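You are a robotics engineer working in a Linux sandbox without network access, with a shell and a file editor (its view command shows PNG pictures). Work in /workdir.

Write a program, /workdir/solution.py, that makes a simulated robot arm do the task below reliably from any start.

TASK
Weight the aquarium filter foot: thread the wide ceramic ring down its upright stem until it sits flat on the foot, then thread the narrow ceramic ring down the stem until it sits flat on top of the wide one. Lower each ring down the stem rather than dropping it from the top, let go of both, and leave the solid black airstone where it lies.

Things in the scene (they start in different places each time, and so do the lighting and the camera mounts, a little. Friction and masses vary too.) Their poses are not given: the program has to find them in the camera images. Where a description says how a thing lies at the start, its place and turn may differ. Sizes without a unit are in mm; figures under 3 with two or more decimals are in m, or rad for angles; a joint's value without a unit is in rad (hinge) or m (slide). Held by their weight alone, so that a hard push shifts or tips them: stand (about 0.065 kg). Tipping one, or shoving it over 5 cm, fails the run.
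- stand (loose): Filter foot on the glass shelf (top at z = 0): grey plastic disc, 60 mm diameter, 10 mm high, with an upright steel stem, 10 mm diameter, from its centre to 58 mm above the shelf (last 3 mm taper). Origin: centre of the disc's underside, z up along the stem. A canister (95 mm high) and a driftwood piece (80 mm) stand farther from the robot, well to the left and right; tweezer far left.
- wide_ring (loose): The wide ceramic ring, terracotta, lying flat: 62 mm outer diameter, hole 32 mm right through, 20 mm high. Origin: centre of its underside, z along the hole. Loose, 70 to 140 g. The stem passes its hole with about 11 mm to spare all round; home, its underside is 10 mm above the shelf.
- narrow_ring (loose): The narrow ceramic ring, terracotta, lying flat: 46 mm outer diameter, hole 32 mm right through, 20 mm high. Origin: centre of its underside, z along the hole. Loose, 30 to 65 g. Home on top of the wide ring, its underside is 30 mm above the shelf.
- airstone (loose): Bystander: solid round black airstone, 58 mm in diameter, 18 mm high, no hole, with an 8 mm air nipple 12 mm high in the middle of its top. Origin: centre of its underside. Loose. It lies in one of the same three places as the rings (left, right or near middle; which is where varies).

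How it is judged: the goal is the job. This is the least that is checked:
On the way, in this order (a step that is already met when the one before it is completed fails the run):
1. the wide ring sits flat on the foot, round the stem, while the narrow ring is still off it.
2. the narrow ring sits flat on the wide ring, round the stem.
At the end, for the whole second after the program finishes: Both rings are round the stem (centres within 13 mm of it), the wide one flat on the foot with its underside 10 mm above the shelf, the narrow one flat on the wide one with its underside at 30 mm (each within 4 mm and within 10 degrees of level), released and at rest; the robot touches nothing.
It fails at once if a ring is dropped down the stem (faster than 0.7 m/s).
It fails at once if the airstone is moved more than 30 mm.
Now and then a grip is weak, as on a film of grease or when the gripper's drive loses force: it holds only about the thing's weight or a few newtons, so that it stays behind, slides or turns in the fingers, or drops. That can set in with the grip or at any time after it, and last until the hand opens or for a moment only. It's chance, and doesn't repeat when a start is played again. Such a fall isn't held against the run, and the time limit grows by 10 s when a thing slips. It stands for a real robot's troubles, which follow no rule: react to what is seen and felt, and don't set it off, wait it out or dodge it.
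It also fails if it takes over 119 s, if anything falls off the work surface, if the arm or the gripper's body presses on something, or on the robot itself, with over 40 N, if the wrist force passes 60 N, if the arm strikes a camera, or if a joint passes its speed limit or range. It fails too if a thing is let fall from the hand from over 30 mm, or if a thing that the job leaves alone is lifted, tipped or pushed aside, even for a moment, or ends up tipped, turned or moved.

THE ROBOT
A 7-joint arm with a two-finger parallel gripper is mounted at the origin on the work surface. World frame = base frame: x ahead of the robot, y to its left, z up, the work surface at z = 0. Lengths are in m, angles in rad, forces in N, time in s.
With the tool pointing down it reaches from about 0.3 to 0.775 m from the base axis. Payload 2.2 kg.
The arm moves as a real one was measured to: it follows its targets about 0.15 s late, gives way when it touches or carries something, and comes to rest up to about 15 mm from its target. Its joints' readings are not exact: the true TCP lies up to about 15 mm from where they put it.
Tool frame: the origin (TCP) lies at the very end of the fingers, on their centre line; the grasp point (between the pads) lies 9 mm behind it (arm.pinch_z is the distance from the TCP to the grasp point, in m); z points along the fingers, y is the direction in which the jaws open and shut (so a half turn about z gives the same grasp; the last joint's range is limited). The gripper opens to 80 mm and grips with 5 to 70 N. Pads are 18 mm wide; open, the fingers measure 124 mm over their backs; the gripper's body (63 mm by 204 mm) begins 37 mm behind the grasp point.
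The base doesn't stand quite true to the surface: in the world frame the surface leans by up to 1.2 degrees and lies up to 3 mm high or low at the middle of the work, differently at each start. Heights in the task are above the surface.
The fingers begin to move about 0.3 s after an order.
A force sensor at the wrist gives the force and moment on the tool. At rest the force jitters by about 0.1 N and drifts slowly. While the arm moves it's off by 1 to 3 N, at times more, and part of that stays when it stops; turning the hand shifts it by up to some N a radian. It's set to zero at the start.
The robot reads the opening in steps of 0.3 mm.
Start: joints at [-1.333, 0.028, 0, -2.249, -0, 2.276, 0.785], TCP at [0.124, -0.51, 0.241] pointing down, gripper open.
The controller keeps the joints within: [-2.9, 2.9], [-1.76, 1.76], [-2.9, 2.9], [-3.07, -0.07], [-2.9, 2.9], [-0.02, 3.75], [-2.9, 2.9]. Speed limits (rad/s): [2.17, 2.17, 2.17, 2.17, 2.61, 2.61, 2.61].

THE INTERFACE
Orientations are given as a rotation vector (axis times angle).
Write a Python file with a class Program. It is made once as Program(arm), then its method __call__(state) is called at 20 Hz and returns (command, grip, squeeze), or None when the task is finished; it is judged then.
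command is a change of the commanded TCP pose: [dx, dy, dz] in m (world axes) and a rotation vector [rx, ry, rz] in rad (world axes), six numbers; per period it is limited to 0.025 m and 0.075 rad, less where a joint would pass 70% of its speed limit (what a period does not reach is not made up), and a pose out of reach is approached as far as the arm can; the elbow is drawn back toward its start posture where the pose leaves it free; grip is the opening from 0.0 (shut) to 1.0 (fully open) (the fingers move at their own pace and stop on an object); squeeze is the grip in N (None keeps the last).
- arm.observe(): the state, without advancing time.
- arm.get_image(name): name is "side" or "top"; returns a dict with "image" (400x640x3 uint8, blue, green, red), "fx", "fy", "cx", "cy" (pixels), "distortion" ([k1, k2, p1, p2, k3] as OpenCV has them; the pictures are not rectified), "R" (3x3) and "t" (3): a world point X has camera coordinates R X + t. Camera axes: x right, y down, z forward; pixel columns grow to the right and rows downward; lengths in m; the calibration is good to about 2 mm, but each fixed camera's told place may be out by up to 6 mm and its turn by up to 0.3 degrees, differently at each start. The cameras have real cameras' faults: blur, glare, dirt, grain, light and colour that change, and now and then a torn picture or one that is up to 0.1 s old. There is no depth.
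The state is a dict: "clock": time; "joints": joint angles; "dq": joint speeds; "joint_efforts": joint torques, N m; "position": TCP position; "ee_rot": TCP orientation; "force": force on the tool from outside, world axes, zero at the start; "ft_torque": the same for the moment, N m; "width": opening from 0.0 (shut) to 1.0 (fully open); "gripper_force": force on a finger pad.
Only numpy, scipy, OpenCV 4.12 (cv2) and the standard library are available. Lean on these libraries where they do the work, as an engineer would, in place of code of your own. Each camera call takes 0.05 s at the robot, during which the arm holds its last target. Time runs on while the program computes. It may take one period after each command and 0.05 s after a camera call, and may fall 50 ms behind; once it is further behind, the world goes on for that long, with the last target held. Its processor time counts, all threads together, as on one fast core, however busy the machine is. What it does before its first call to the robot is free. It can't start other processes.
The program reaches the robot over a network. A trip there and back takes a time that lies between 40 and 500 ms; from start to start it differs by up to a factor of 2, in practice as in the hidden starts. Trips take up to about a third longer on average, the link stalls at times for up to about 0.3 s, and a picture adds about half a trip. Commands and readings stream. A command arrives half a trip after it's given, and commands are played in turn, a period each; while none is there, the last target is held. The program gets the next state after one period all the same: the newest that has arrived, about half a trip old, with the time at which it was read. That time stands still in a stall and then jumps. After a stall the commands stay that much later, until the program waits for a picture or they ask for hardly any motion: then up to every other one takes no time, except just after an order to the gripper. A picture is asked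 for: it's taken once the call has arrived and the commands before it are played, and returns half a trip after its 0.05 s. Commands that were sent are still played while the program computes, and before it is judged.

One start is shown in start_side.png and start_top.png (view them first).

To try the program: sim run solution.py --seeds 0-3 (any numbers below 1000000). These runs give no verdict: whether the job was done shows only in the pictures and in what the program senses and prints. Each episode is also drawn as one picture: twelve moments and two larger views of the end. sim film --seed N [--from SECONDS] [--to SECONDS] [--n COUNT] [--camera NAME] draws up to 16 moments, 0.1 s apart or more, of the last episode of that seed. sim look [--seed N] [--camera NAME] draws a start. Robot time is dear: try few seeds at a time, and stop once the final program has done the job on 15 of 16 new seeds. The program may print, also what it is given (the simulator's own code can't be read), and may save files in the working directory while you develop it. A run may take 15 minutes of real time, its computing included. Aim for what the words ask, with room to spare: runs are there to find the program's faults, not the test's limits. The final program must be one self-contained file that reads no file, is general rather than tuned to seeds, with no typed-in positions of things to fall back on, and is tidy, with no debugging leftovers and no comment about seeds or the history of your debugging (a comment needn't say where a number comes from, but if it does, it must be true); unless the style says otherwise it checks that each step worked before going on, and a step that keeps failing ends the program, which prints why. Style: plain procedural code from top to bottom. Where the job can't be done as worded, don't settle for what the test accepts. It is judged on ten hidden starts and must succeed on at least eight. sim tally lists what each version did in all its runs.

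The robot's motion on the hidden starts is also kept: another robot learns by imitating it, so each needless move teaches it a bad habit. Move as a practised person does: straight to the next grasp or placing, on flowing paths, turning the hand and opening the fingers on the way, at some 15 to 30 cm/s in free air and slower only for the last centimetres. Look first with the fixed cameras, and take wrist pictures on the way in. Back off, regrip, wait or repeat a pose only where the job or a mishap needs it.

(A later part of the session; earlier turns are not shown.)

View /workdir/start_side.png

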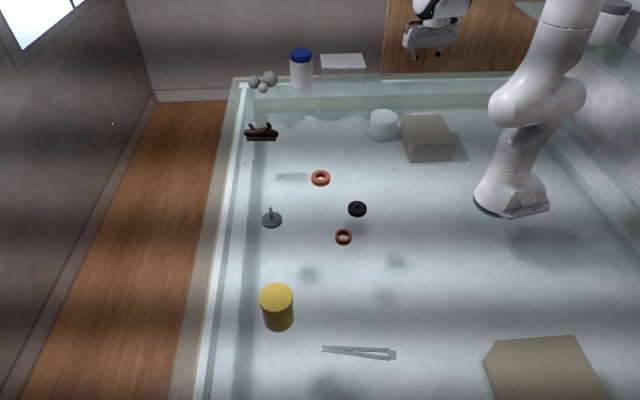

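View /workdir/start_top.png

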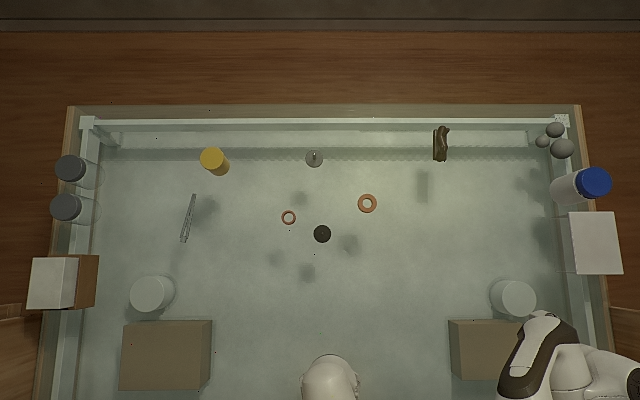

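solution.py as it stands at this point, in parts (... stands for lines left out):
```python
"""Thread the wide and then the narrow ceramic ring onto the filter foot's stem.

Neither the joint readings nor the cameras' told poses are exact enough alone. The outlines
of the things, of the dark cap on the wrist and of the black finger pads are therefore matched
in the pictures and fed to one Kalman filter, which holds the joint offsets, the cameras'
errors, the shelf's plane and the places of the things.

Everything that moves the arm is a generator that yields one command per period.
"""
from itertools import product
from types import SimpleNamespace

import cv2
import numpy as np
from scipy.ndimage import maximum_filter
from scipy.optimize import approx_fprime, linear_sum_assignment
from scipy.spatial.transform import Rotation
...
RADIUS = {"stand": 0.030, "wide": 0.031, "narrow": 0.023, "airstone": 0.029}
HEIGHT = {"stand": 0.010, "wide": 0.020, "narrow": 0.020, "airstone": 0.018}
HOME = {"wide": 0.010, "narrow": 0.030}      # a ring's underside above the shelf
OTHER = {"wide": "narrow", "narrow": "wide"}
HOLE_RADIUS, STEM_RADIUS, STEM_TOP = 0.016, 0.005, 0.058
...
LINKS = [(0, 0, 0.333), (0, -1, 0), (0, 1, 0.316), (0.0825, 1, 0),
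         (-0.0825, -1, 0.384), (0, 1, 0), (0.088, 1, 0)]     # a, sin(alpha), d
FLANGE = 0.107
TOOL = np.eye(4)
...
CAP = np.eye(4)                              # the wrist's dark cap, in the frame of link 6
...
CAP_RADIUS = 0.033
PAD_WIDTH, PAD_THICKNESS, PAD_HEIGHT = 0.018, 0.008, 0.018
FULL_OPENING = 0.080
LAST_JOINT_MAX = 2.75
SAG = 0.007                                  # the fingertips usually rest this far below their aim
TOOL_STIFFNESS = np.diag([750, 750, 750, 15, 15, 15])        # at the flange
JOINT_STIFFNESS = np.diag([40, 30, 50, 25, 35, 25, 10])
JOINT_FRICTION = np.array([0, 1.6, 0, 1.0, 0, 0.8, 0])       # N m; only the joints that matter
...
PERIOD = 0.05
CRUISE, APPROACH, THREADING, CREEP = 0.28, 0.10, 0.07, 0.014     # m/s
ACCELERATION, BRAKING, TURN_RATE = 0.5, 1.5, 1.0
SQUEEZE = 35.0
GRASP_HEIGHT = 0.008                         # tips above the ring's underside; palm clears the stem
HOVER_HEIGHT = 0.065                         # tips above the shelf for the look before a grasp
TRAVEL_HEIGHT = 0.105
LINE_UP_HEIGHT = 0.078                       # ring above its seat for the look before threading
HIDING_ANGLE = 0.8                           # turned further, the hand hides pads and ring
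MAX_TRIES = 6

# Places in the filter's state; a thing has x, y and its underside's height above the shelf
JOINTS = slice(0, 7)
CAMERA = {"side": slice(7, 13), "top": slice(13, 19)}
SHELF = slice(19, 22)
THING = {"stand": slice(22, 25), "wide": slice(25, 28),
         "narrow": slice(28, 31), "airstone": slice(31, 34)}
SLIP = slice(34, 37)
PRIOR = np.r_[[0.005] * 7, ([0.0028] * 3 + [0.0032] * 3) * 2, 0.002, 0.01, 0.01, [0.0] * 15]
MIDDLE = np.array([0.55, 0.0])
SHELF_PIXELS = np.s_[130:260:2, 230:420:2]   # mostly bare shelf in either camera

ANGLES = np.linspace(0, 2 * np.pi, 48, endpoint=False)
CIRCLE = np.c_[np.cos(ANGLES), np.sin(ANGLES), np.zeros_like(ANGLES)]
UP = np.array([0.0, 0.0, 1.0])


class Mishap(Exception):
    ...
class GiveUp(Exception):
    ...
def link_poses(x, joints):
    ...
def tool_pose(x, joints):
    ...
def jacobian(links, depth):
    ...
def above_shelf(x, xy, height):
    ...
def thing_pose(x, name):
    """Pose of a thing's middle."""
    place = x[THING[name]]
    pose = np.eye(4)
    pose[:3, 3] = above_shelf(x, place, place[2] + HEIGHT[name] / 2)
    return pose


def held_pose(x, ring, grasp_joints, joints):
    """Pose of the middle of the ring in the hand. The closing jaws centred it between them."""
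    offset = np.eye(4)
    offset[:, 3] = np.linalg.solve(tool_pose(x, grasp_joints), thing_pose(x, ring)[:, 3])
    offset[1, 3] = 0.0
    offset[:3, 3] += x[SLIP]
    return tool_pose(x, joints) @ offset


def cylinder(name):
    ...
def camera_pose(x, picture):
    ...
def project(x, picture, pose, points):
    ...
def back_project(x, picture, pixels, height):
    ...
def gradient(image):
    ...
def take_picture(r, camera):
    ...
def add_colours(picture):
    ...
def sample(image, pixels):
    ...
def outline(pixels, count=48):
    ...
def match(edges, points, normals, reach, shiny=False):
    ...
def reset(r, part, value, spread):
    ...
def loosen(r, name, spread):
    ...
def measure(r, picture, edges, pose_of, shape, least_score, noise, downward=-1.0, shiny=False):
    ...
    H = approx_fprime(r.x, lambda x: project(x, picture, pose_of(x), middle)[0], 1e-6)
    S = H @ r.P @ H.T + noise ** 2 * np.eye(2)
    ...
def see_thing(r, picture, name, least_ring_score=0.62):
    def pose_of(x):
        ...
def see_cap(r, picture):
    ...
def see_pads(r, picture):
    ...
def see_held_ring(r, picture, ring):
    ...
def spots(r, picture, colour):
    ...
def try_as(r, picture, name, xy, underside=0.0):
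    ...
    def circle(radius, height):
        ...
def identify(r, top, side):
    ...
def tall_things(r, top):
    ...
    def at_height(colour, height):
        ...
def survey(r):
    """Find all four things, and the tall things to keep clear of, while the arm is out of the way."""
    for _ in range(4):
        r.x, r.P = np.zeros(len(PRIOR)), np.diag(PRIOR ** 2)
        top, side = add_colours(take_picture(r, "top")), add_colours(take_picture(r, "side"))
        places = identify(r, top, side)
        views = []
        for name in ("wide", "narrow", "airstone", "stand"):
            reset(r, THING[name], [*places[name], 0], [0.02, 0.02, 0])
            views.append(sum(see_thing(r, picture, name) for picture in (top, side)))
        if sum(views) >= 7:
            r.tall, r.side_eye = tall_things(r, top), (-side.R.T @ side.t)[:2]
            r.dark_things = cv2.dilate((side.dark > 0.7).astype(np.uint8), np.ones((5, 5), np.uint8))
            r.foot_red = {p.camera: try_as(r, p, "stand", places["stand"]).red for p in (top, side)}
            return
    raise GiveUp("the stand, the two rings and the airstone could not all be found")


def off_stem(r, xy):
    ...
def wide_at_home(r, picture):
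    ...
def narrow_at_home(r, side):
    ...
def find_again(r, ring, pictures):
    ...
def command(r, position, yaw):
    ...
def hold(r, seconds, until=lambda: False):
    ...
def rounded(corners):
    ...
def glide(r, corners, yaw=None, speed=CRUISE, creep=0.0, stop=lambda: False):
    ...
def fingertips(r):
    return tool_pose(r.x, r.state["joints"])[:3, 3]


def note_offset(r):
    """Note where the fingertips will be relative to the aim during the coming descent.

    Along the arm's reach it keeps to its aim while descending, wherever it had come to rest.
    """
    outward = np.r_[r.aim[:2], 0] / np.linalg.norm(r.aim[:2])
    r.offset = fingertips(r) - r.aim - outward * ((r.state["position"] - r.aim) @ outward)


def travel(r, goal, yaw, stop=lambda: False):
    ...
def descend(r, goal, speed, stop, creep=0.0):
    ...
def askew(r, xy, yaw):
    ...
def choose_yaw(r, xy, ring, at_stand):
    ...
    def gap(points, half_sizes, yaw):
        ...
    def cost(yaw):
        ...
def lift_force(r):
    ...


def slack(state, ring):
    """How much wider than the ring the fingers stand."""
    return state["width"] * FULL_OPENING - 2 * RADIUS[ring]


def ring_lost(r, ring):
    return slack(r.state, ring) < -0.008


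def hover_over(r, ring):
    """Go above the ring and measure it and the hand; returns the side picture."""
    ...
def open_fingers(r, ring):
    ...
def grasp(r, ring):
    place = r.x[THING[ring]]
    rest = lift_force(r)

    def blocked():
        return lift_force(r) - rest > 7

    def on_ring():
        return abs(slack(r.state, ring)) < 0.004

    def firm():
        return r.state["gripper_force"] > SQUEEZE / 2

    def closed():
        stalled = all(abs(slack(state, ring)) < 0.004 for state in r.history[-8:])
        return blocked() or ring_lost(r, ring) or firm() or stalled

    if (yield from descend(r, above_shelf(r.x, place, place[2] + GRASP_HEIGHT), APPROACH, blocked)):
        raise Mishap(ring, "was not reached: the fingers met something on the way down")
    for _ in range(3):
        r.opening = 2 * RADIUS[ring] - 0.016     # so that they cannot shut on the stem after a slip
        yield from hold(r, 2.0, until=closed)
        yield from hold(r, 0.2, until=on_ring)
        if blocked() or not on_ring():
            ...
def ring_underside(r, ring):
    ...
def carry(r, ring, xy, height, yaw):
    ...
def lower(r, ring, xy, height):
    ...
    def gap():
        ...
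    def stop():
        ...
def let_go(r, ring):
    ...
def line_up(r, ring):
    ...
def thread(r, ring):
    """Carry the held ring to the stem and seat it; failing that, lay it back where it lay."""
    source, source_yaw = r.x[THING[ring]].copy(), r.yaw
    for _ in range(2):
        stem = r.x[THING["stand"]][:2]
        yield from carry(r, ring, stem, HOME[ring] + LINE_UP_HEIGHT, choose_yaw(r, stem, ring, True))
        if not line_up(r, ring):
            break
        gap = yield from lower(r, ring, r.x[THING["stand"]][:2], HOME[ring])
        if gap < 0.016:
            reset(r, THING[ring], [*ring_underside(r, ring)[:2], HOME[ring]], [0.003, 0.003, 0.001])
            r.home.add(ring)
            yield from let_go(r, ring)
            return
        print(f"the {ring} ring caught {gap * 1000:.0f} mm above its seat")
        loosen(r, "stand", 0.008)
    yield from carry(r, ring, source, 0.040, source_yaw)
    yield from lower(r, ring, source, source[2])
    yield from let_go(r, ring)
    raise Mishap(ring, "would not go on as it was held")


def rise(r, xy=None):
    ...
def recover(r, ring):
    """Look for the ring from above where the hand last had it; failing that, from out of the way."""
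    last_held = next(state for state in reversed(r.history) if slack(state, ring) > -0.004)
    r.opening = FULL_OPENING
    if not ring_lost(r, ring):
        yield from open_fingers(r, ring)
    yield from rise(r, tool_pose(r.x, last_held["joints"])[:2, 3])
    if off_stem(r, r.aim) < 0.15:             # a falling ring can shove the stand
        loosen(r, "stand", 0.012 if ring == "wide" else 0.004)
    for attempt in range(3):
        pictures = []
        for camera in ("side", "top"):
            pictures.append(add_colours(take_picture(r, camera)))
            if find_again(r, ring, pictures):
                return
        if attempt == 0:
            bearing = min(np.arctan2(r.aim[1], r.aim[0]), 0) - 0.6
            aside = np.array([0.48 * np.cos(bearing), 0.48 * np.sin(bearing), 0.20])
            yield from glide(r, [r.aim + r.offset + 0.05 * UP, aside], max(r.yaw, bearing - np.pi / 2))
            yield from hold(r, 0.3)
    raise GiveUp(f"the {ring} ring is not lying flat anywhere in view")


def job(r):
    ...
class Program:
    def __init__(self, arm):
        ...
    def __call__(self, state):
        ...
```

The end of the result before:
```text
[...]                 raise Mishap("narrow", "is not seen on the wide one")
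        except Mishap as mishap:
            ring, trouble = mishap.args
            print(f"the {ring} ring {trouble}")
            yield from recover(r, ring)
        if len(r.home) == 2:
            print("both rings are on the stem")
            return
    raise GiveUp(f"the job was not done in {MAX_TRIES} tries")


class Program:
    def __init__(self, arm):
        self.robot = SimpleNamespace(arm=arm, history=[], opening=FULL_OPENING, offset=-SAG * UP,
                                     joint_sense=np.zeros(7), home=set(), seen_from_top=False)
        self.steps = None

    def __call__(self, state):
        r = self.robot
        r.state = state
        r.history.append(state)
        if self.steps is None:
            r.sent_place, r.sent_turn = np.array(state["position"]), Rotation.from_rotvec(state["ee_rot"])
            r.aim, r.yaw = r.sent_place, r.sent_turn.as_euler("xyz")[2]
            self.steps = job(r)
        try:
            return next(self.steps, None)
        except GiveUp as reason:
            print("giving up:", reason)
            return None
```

```bash
cd /workdir; python3 - <<'E'
s=open('solution.py').read()
def rep(a,b):
    global s
    assert s.count(a)>=1,a
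    s=s.replace(a,b)
rep('''    Along the arm's reach it keeps to its aim while descending, wherever it had come to rest.
''','''    Along its reach the arm comes to rest a few mm off, but keeps to its aim once it descends.
''')
rep('''    r.offset = fingertips(r) - r.aim - outward * ((r.state["position"] - r.aim) @ outward)
''','''    passing = np.clip((r.state["position"] - r.aim) @ outward, -0.0035, 0.0035)
    r.offset = fingertips(r) - r.aim - outward * passing
''')
rep('''    for _ in range(2):
        stem = r.x''','''    for tries_left in (2, 1, 0):
        stem = r.x''')
rep('if not line_up(r, ring):','if not tries_left or not line_up(r, ring):')
rep('''    for _ in range(4):
        r.x, r.P''','''    for views_needed in (8, 7, 7, 7):
        r.x, r.P''')
rep('''        views = []
''','''        views = 0
''')
rep('views.append(sum(see_thing(r, picture, name) for picture in (top, side)))','views += sum(see_thing(r, picture, name) for picture in (top, side))')
rep('if sum(views) >= 7:','if views >= views_needed:')
rep('''    def on_ring():
        return abs(slack(r.state, ring)) < 0.004

''','')
rep('all(abs(slack(state, ring)) < 0.004 for state in r.history[-8:])','all(on_ring(state, ring) for state in r.history[-10:])')
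rep('''        yield from hold(r, 0.2, until=on_ring)
        if blocked() or not on_ring():''','''        if blocked() or not on_ring(r.state, ring):''')
rep('''def ring_lost(''','''def on_ring(state, ring):
    return abs(slack(state, ring)) < 0.005


def ring_lost(''')
rep('slack(state, ring) > -0.004)','slack(state, ring) > -0.005)')
rep('''PRIOR = np.r_[[0.005] * 7, ([0.0028] * 3 + [0.0032] * 3) * 2, 0.002, 0.01, 0.01, [0.0] * 15]
MIDDLE = np.array([0.55, 0.0])
''','''PRIOR = np.r_[[0.005] * 7, ([0.0028] * 3 + [0.0032] * 3) * 2, 0.002, 0.01, 0.01, [0.0] * 15]    # spreads
MIDDLE = np.array([0.55, 0.0])               # where the shelf's height and slopes are reckoned from
''')
rep('SLIP = slice(34, 37)','SLIP = slice(34, 37)                         # of the held ring, in tool axes')
rep('''Everything that moves the arm is a generator that yields one command per period.
''','''Everything that moves the arm is a generator that yields one command per period. The functions
share one record `r`: the newest state, the aim, the estimate `x` and its covariance `P`.
''')
rep('''def held_pose''','''def held_pose''')
open('solution.py','w').write(s)
E
python3 marg.py | awk '{print $2}' | sort | uniq -c; sim run solution.py --seeds 100-107
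```

```text
     48 2
seed 100: ran (24.87 s, 0.39 s of it while the program computed)
  peaks (forces smoothed over 0.04 s; joint_speed as a share of its limit): {'wrist_N': 6.68, 'joint_speed': 0.31}
  printed:
    both rings are on the stem
seed 101: ran (29.24 s, 0.41 s of it while the program computed)
  peaks (forces smoothed over 0.04 s; joint_speed as a share of its limit): {'wrist_N': 6.82, 'joint_speed': 0.3}
  printed:
    the wide ring slipped out of the fingers
    both rings are on the stem
seed 102: ran (27.67 s, 0.37 s of it while the program computed)
  peaks (forces smoothed over 0.04 s; joint_speed as a share of its limit): {'wrist_N': 10.97, 'joint_speed': 0.44}
  printed:
    both rings are on the stem
seed 103: ran (27.27 s, 0.33 s of it while the program computed)
  peaks (forces smoothed over 0.04 s; joint_speed as a share of its limit): {'wrist_N': 8.09, 'joint_speed': 0.57}
  printed:
    both rings are on the stem
seed 104: ran (26.33 s, 0.42 s of it while the program computed)
  peaks (forces smoothed over 0.04 s; joint_speed as a share of its limit): {'wrist_N': 8.93, 'joint_speed': 0.4}
  printed:
    both rings are on the stem
seed 105: ran (27.38 s, 0.38 s of it while the program computed)
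  peaks (forces smoothed over 0.04 s; joint_speed as a share of its limit): {'wrist_N': 11.53, 'joint_speed': 0.35}
  printed:
    both rings are on the stem
seed 106: ran (25.83 s, 0.42 s of it while the program computed)
  peaks (forces smoothed over 0.04 s; joint_speed as a share of its limit): {'wrist_N': 8.99, 'joint_speed': 0.39}
  printed:
    both rings are on the stem
seed 107: ran (28.03 s, 0.4 s of it while the program computed)
  peaks (forces smoothed over 0.04 s; joint_speed as a share of its limit): {'wrist_N': 9.94, 'joint_speed': 0.36}
  printed:
    both rings are on the stem
seed 100 drawn, picture: /workdir/pics/film_76_100.png
seed 101 drawn, picture: /workdir/pics/film_76_101.png
seed 102 drawn, picture: /workdir/pics/film_76_102.png
seed 103 drawn, picture: /workdir/pics/film_76_103.png
seed 104 drawn, picture: /workdir/pics/film_76_104.png
seed 105 drawn, picture: /workdir/pics/film_76_105.png
seed 106 drawn, picture: /workdir/pics/film_76_106.png
seed 107 drawn, picture: /workdir/pics/film_76_107.png
8 run
```

```bash
cd /workdir; cat > ends.py <<'E'
import sys,cv2,numpy as np
T=[]
for f in sys.argv[1:]:
    im=cv2.imread(f); t=cv2.resize(im[800:1060,770:1000],None,fx=2,fy=2,interpolation=2)
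    cv2.putText(t,f.split('_')[-1][:-4],(5,25),0,.8,(0,255,255),2); T.append(t)
cv2.imwrite('v.png',np.vstack([np.hstack(T[i:i+4]) for i in range(0,len(T),4)]))
E
python3 ends.py pics/film_76_10?.png; sim tally | tail -2; sim film --seed 101 --from 6 --to 14 --n 16
```

View /workdir/v.png

View /workdir/pics/film_76_101.png

```text
version 10, drop_d.py: 2 runs, on seeds 21,30; peak wrist force 9 N, highest fall 65 mm, largest shift of a thing to be left alone 0 mm
version 11, solution.py as it stands: 8 runs, on seeds 100-107; peak wrist force 12 N, highest fall 0 mm, largest shift of a thing to be left alone 0 mm
picture: /workdir/pics/part_1_101.png
```

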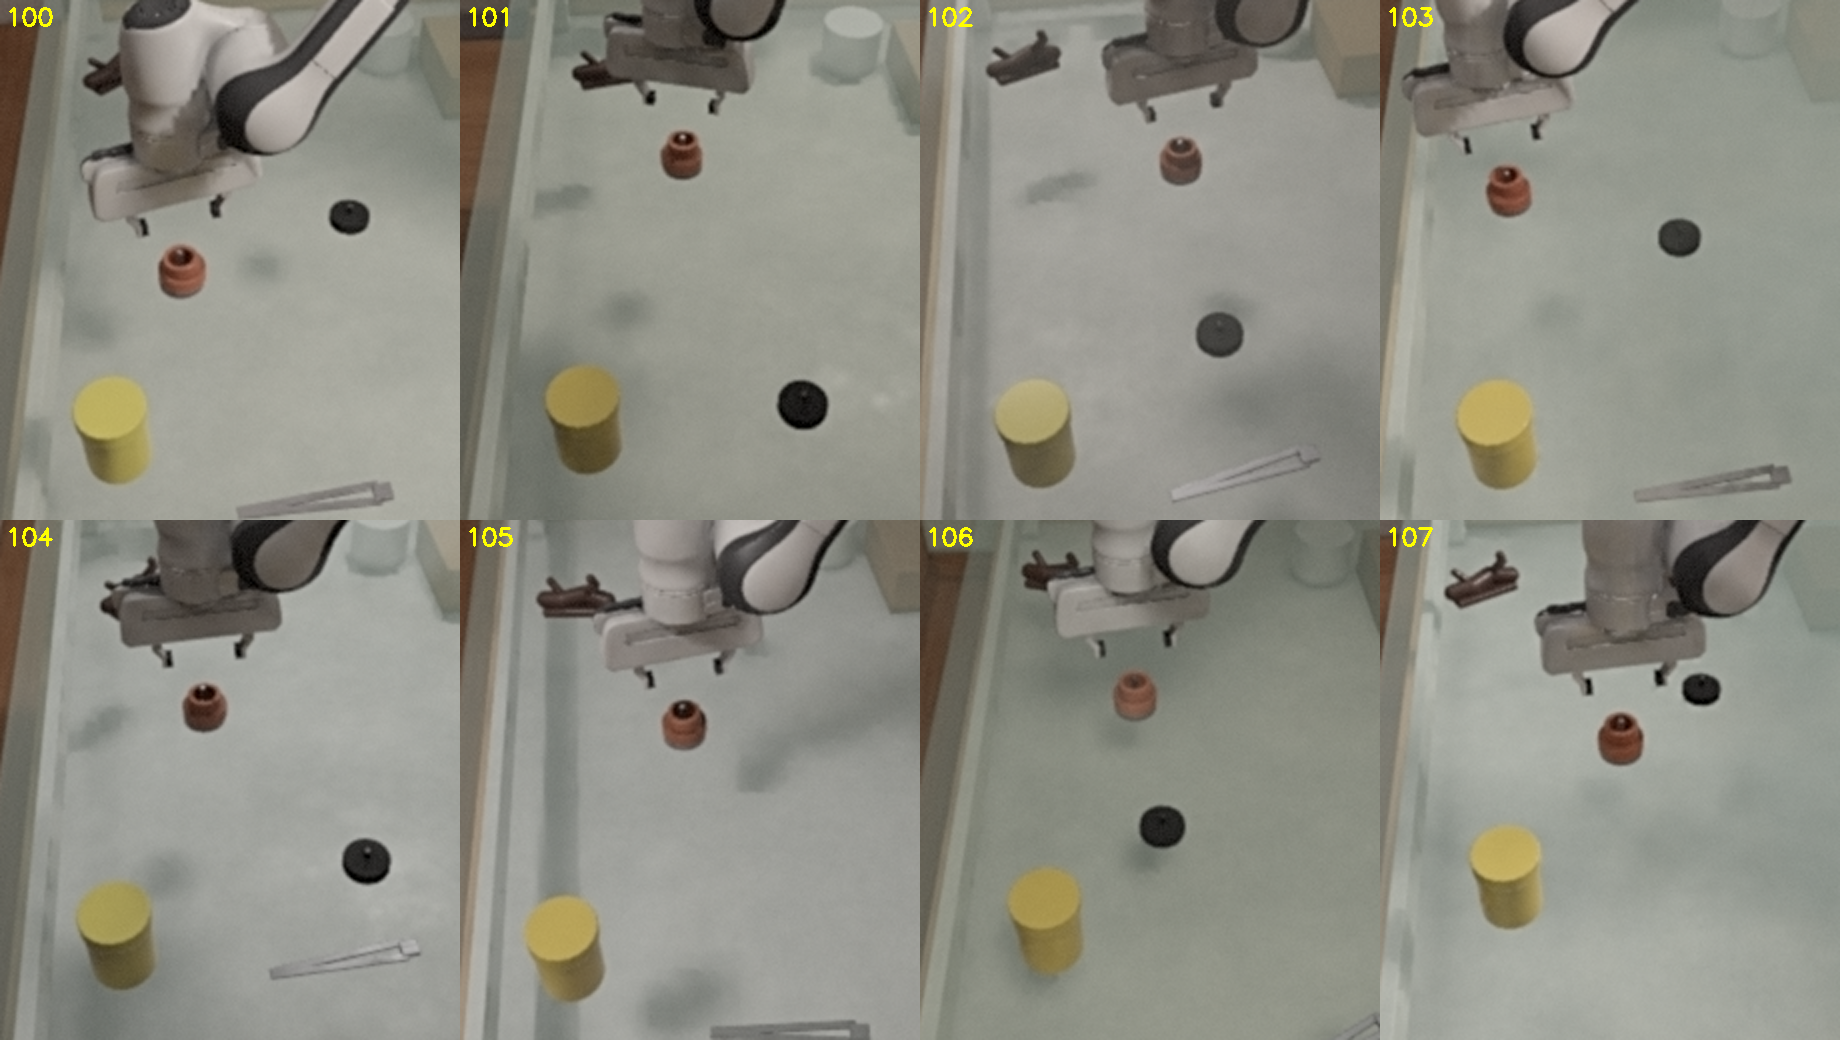

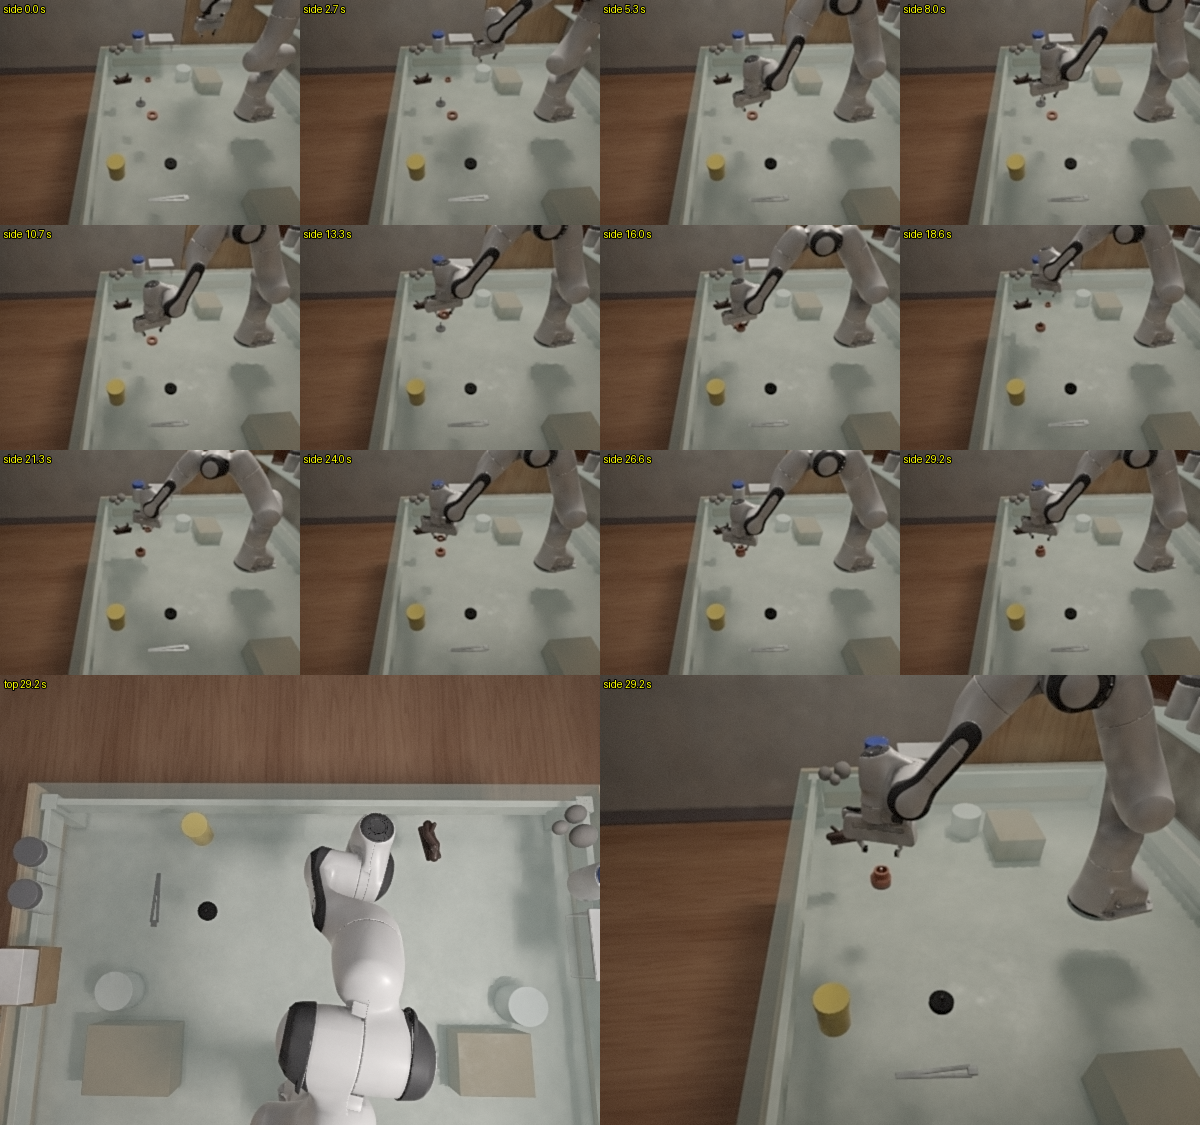

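```bash
cd /workdir; sim run solution.py --seeds 108-115 | grep -v drawn; python3 ends.py $(ls pics/film_*_10[89].png pics/film_*_11[0-5].png); sim tally | tail -1
```

View /workdir/v.png

```text
seed 108: ran (36.03 s, 0.51 s of it while the program computed)
  peaks (forces smoothed over 0.04 s; joint_speed as a share of its limit): {'wrist_N': 10.69, 'joint_speed': 0.39}
  printed:
    the narrow ring slipped out of the fingers
    both rings are on the stem
seed 109: ran (29.23 s, 0.42 s of it while the program computed)
  peaks (forces smoothed over 0.04 s; joint_speed as a share of its limit): {'wrist_N': 10.4, 'joint_speed': 0.64}
  printed:
    both rings are on the stem
seed 110: ran (24.78 s, 0.44 s of it while the program computed)
  peaks (forces smoothed over 0.04 s; joint_speed as a share of its limit): {'wrist_N': 7.96, 'joint_speed': 0.39}
  printed:
    both rings are on the stem
seed 111: ran (27.03 s, 0.41 s of it while the program computed)
  peaks (forces smoothed over 0.04 s; joint_speed as a share of its limit): {'wrist_N': 9.12, 'joint_speed': 0.39}
  printed:
    both rings are on the stem
seed 112: ran (23.98 s, 0.34 s of it while the program computed)
  peaks (forces smoothed over 0.04 s; joint_speed as a share of its limit): {'wrist_N': 8.52, 'joint_speed': 0.3}
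  printed:
    both rings are on the stem
seed 113: ran (29.19 s, 0.3 s of it while the program computed)
  peaks (forces smoothed over 0.04 s; joint_speed as a share of its limit): {'wrist_N': 10.03, 'joint_speed': 0.32}
  printed:
    both rings are on the stem
seed 114: ran (25.9 s, 0.42 s of it while the program computed)
  peaks (forces smoothed over 0.04 s; joint_speed as a share of its limit): {'wrist_N': 8.98, 'joint_speed': 0.31}
  printed:
    both rings are on the stem
seed 115: ran (25.94 s, 0.33 s of it while the program computed)
  peaks (forces smoothed over 0.04 s; joint_speed as a share of its limit): {'wrist_N': 8.82, 'joint_speed': 0.3}
  printed:
    both rings are on the stem
8 run
version 11, solution.py as it stands: 16 runs, on seeds 100-115; peak wrist force 12 N, highest fall 0 mm, largest shift of a thing to be left alone 0 mm
```

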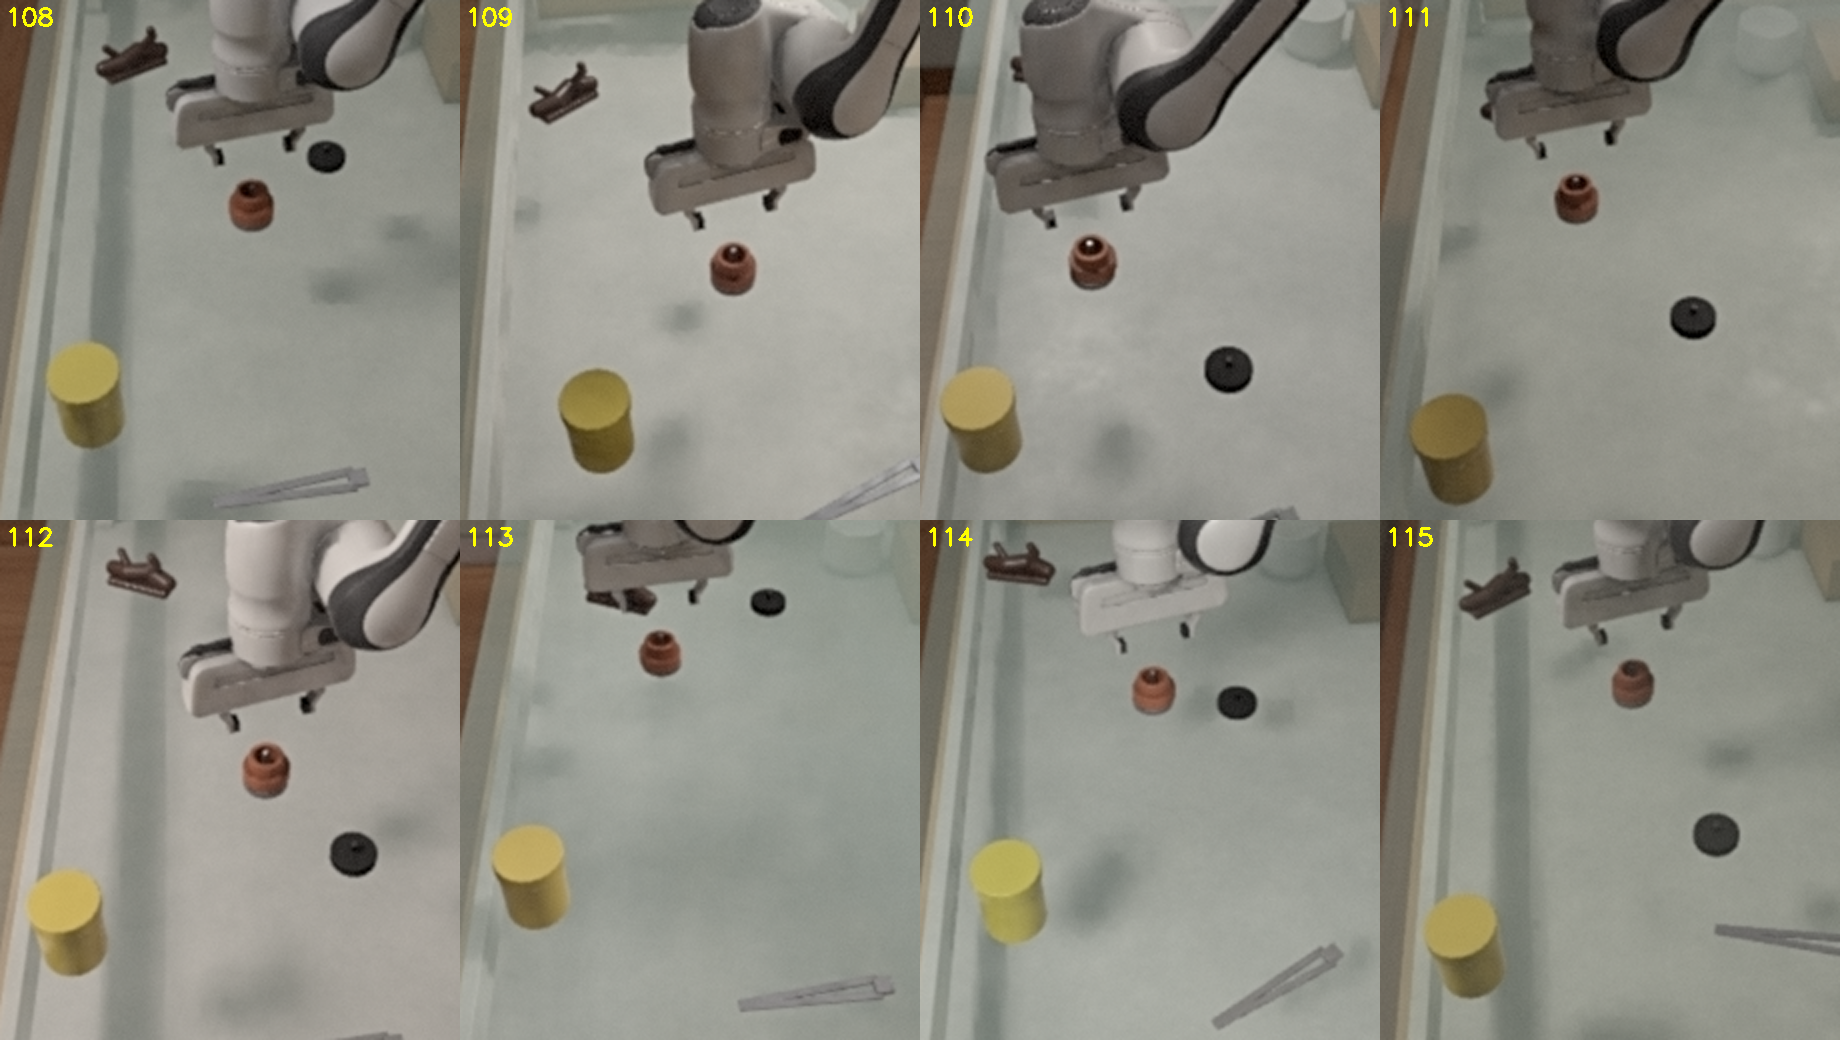

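```bash
cd /workdir; sim tally; mkdir -p dev && for f in *.py *.sh v.png side.png top.png data; do [ "$f" = solution.py ] || mv "$f" dev/; done; rm -rf __pycache__; ls; grep -n -i 'seed\|open(\|pickle\|debug' solution.py; sim tally | tail -1
```

```text
version 1, grab.py: 2 runs, on seeds 0-1; peak wrist force 0 N, highest fall 0 mm, largest shift of a thing to be left alone 0 mm
version 2, exp1.py: 1 runs, on seeds 0; peak wrist force 11 N, highest fall 0 mm, largest shift of a thing to be left alone 0 mm
version 3, grab.py: 46 runs, on seeds 2-15,19-50; peak wrist force 0 N, highest fall 0 mm, largest shift of a thing to be left alone 0 mm
version 4, cal.py: 6 runs, on seeds 0-1,3,5,8,11; peak wrist force 22 N, highest fall 0 mm, largest shift of a thing to be left alone 0 mm
version 5, dev.py: 5 runs, on seeds 8,16-18; peak wrist force 11 N, highest fall 0 mm, largest shift of a thing to be left alone 0 mm
version 6, drop_a.py: 2 runs, on seeds 2,19; peak wrist force 7 N, highest fall 3 mm, largest shift of a thing to be left alone 3 mm
version 7, drop_a.py: 1 runs, on seeds 19; peak wrist force 7 N, highest fall 66 mm, largest shift of a thing to be left alone 0 mm
version 8, drop_b.py: 1 runs, on seeds 2; peak wrist force 13 N, highest fall 77 mm, largest shift of a thing to be left alone 0 mm
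version 9, drop_c.py: 2 runs, on seeds 28; peak wrist force 15 N, highest fall 95 mm, largest shift of a thing to be left alone 0 mm
version 10, drop_d.py: 2 runs, on seeds 21,30; peak wrist force 9 N, highest fall 65 mm, largest shift of a thing to be left alone 0 mm
version 11, solution.py as it stands: 16 runs, on seeds 100-115; peak wrist force 12 N, highest fall 0 mm, largest shift of a thing to be left alone 0 mm
dev
pics
solution.py
start_side.png
start_top.png
version 11, solution.py as it stands: 16 runs, on seeds 100-115; peak wrist force 12 N, highest fall 0 mm, largest shift of a thing to be left alone 0 mm
```

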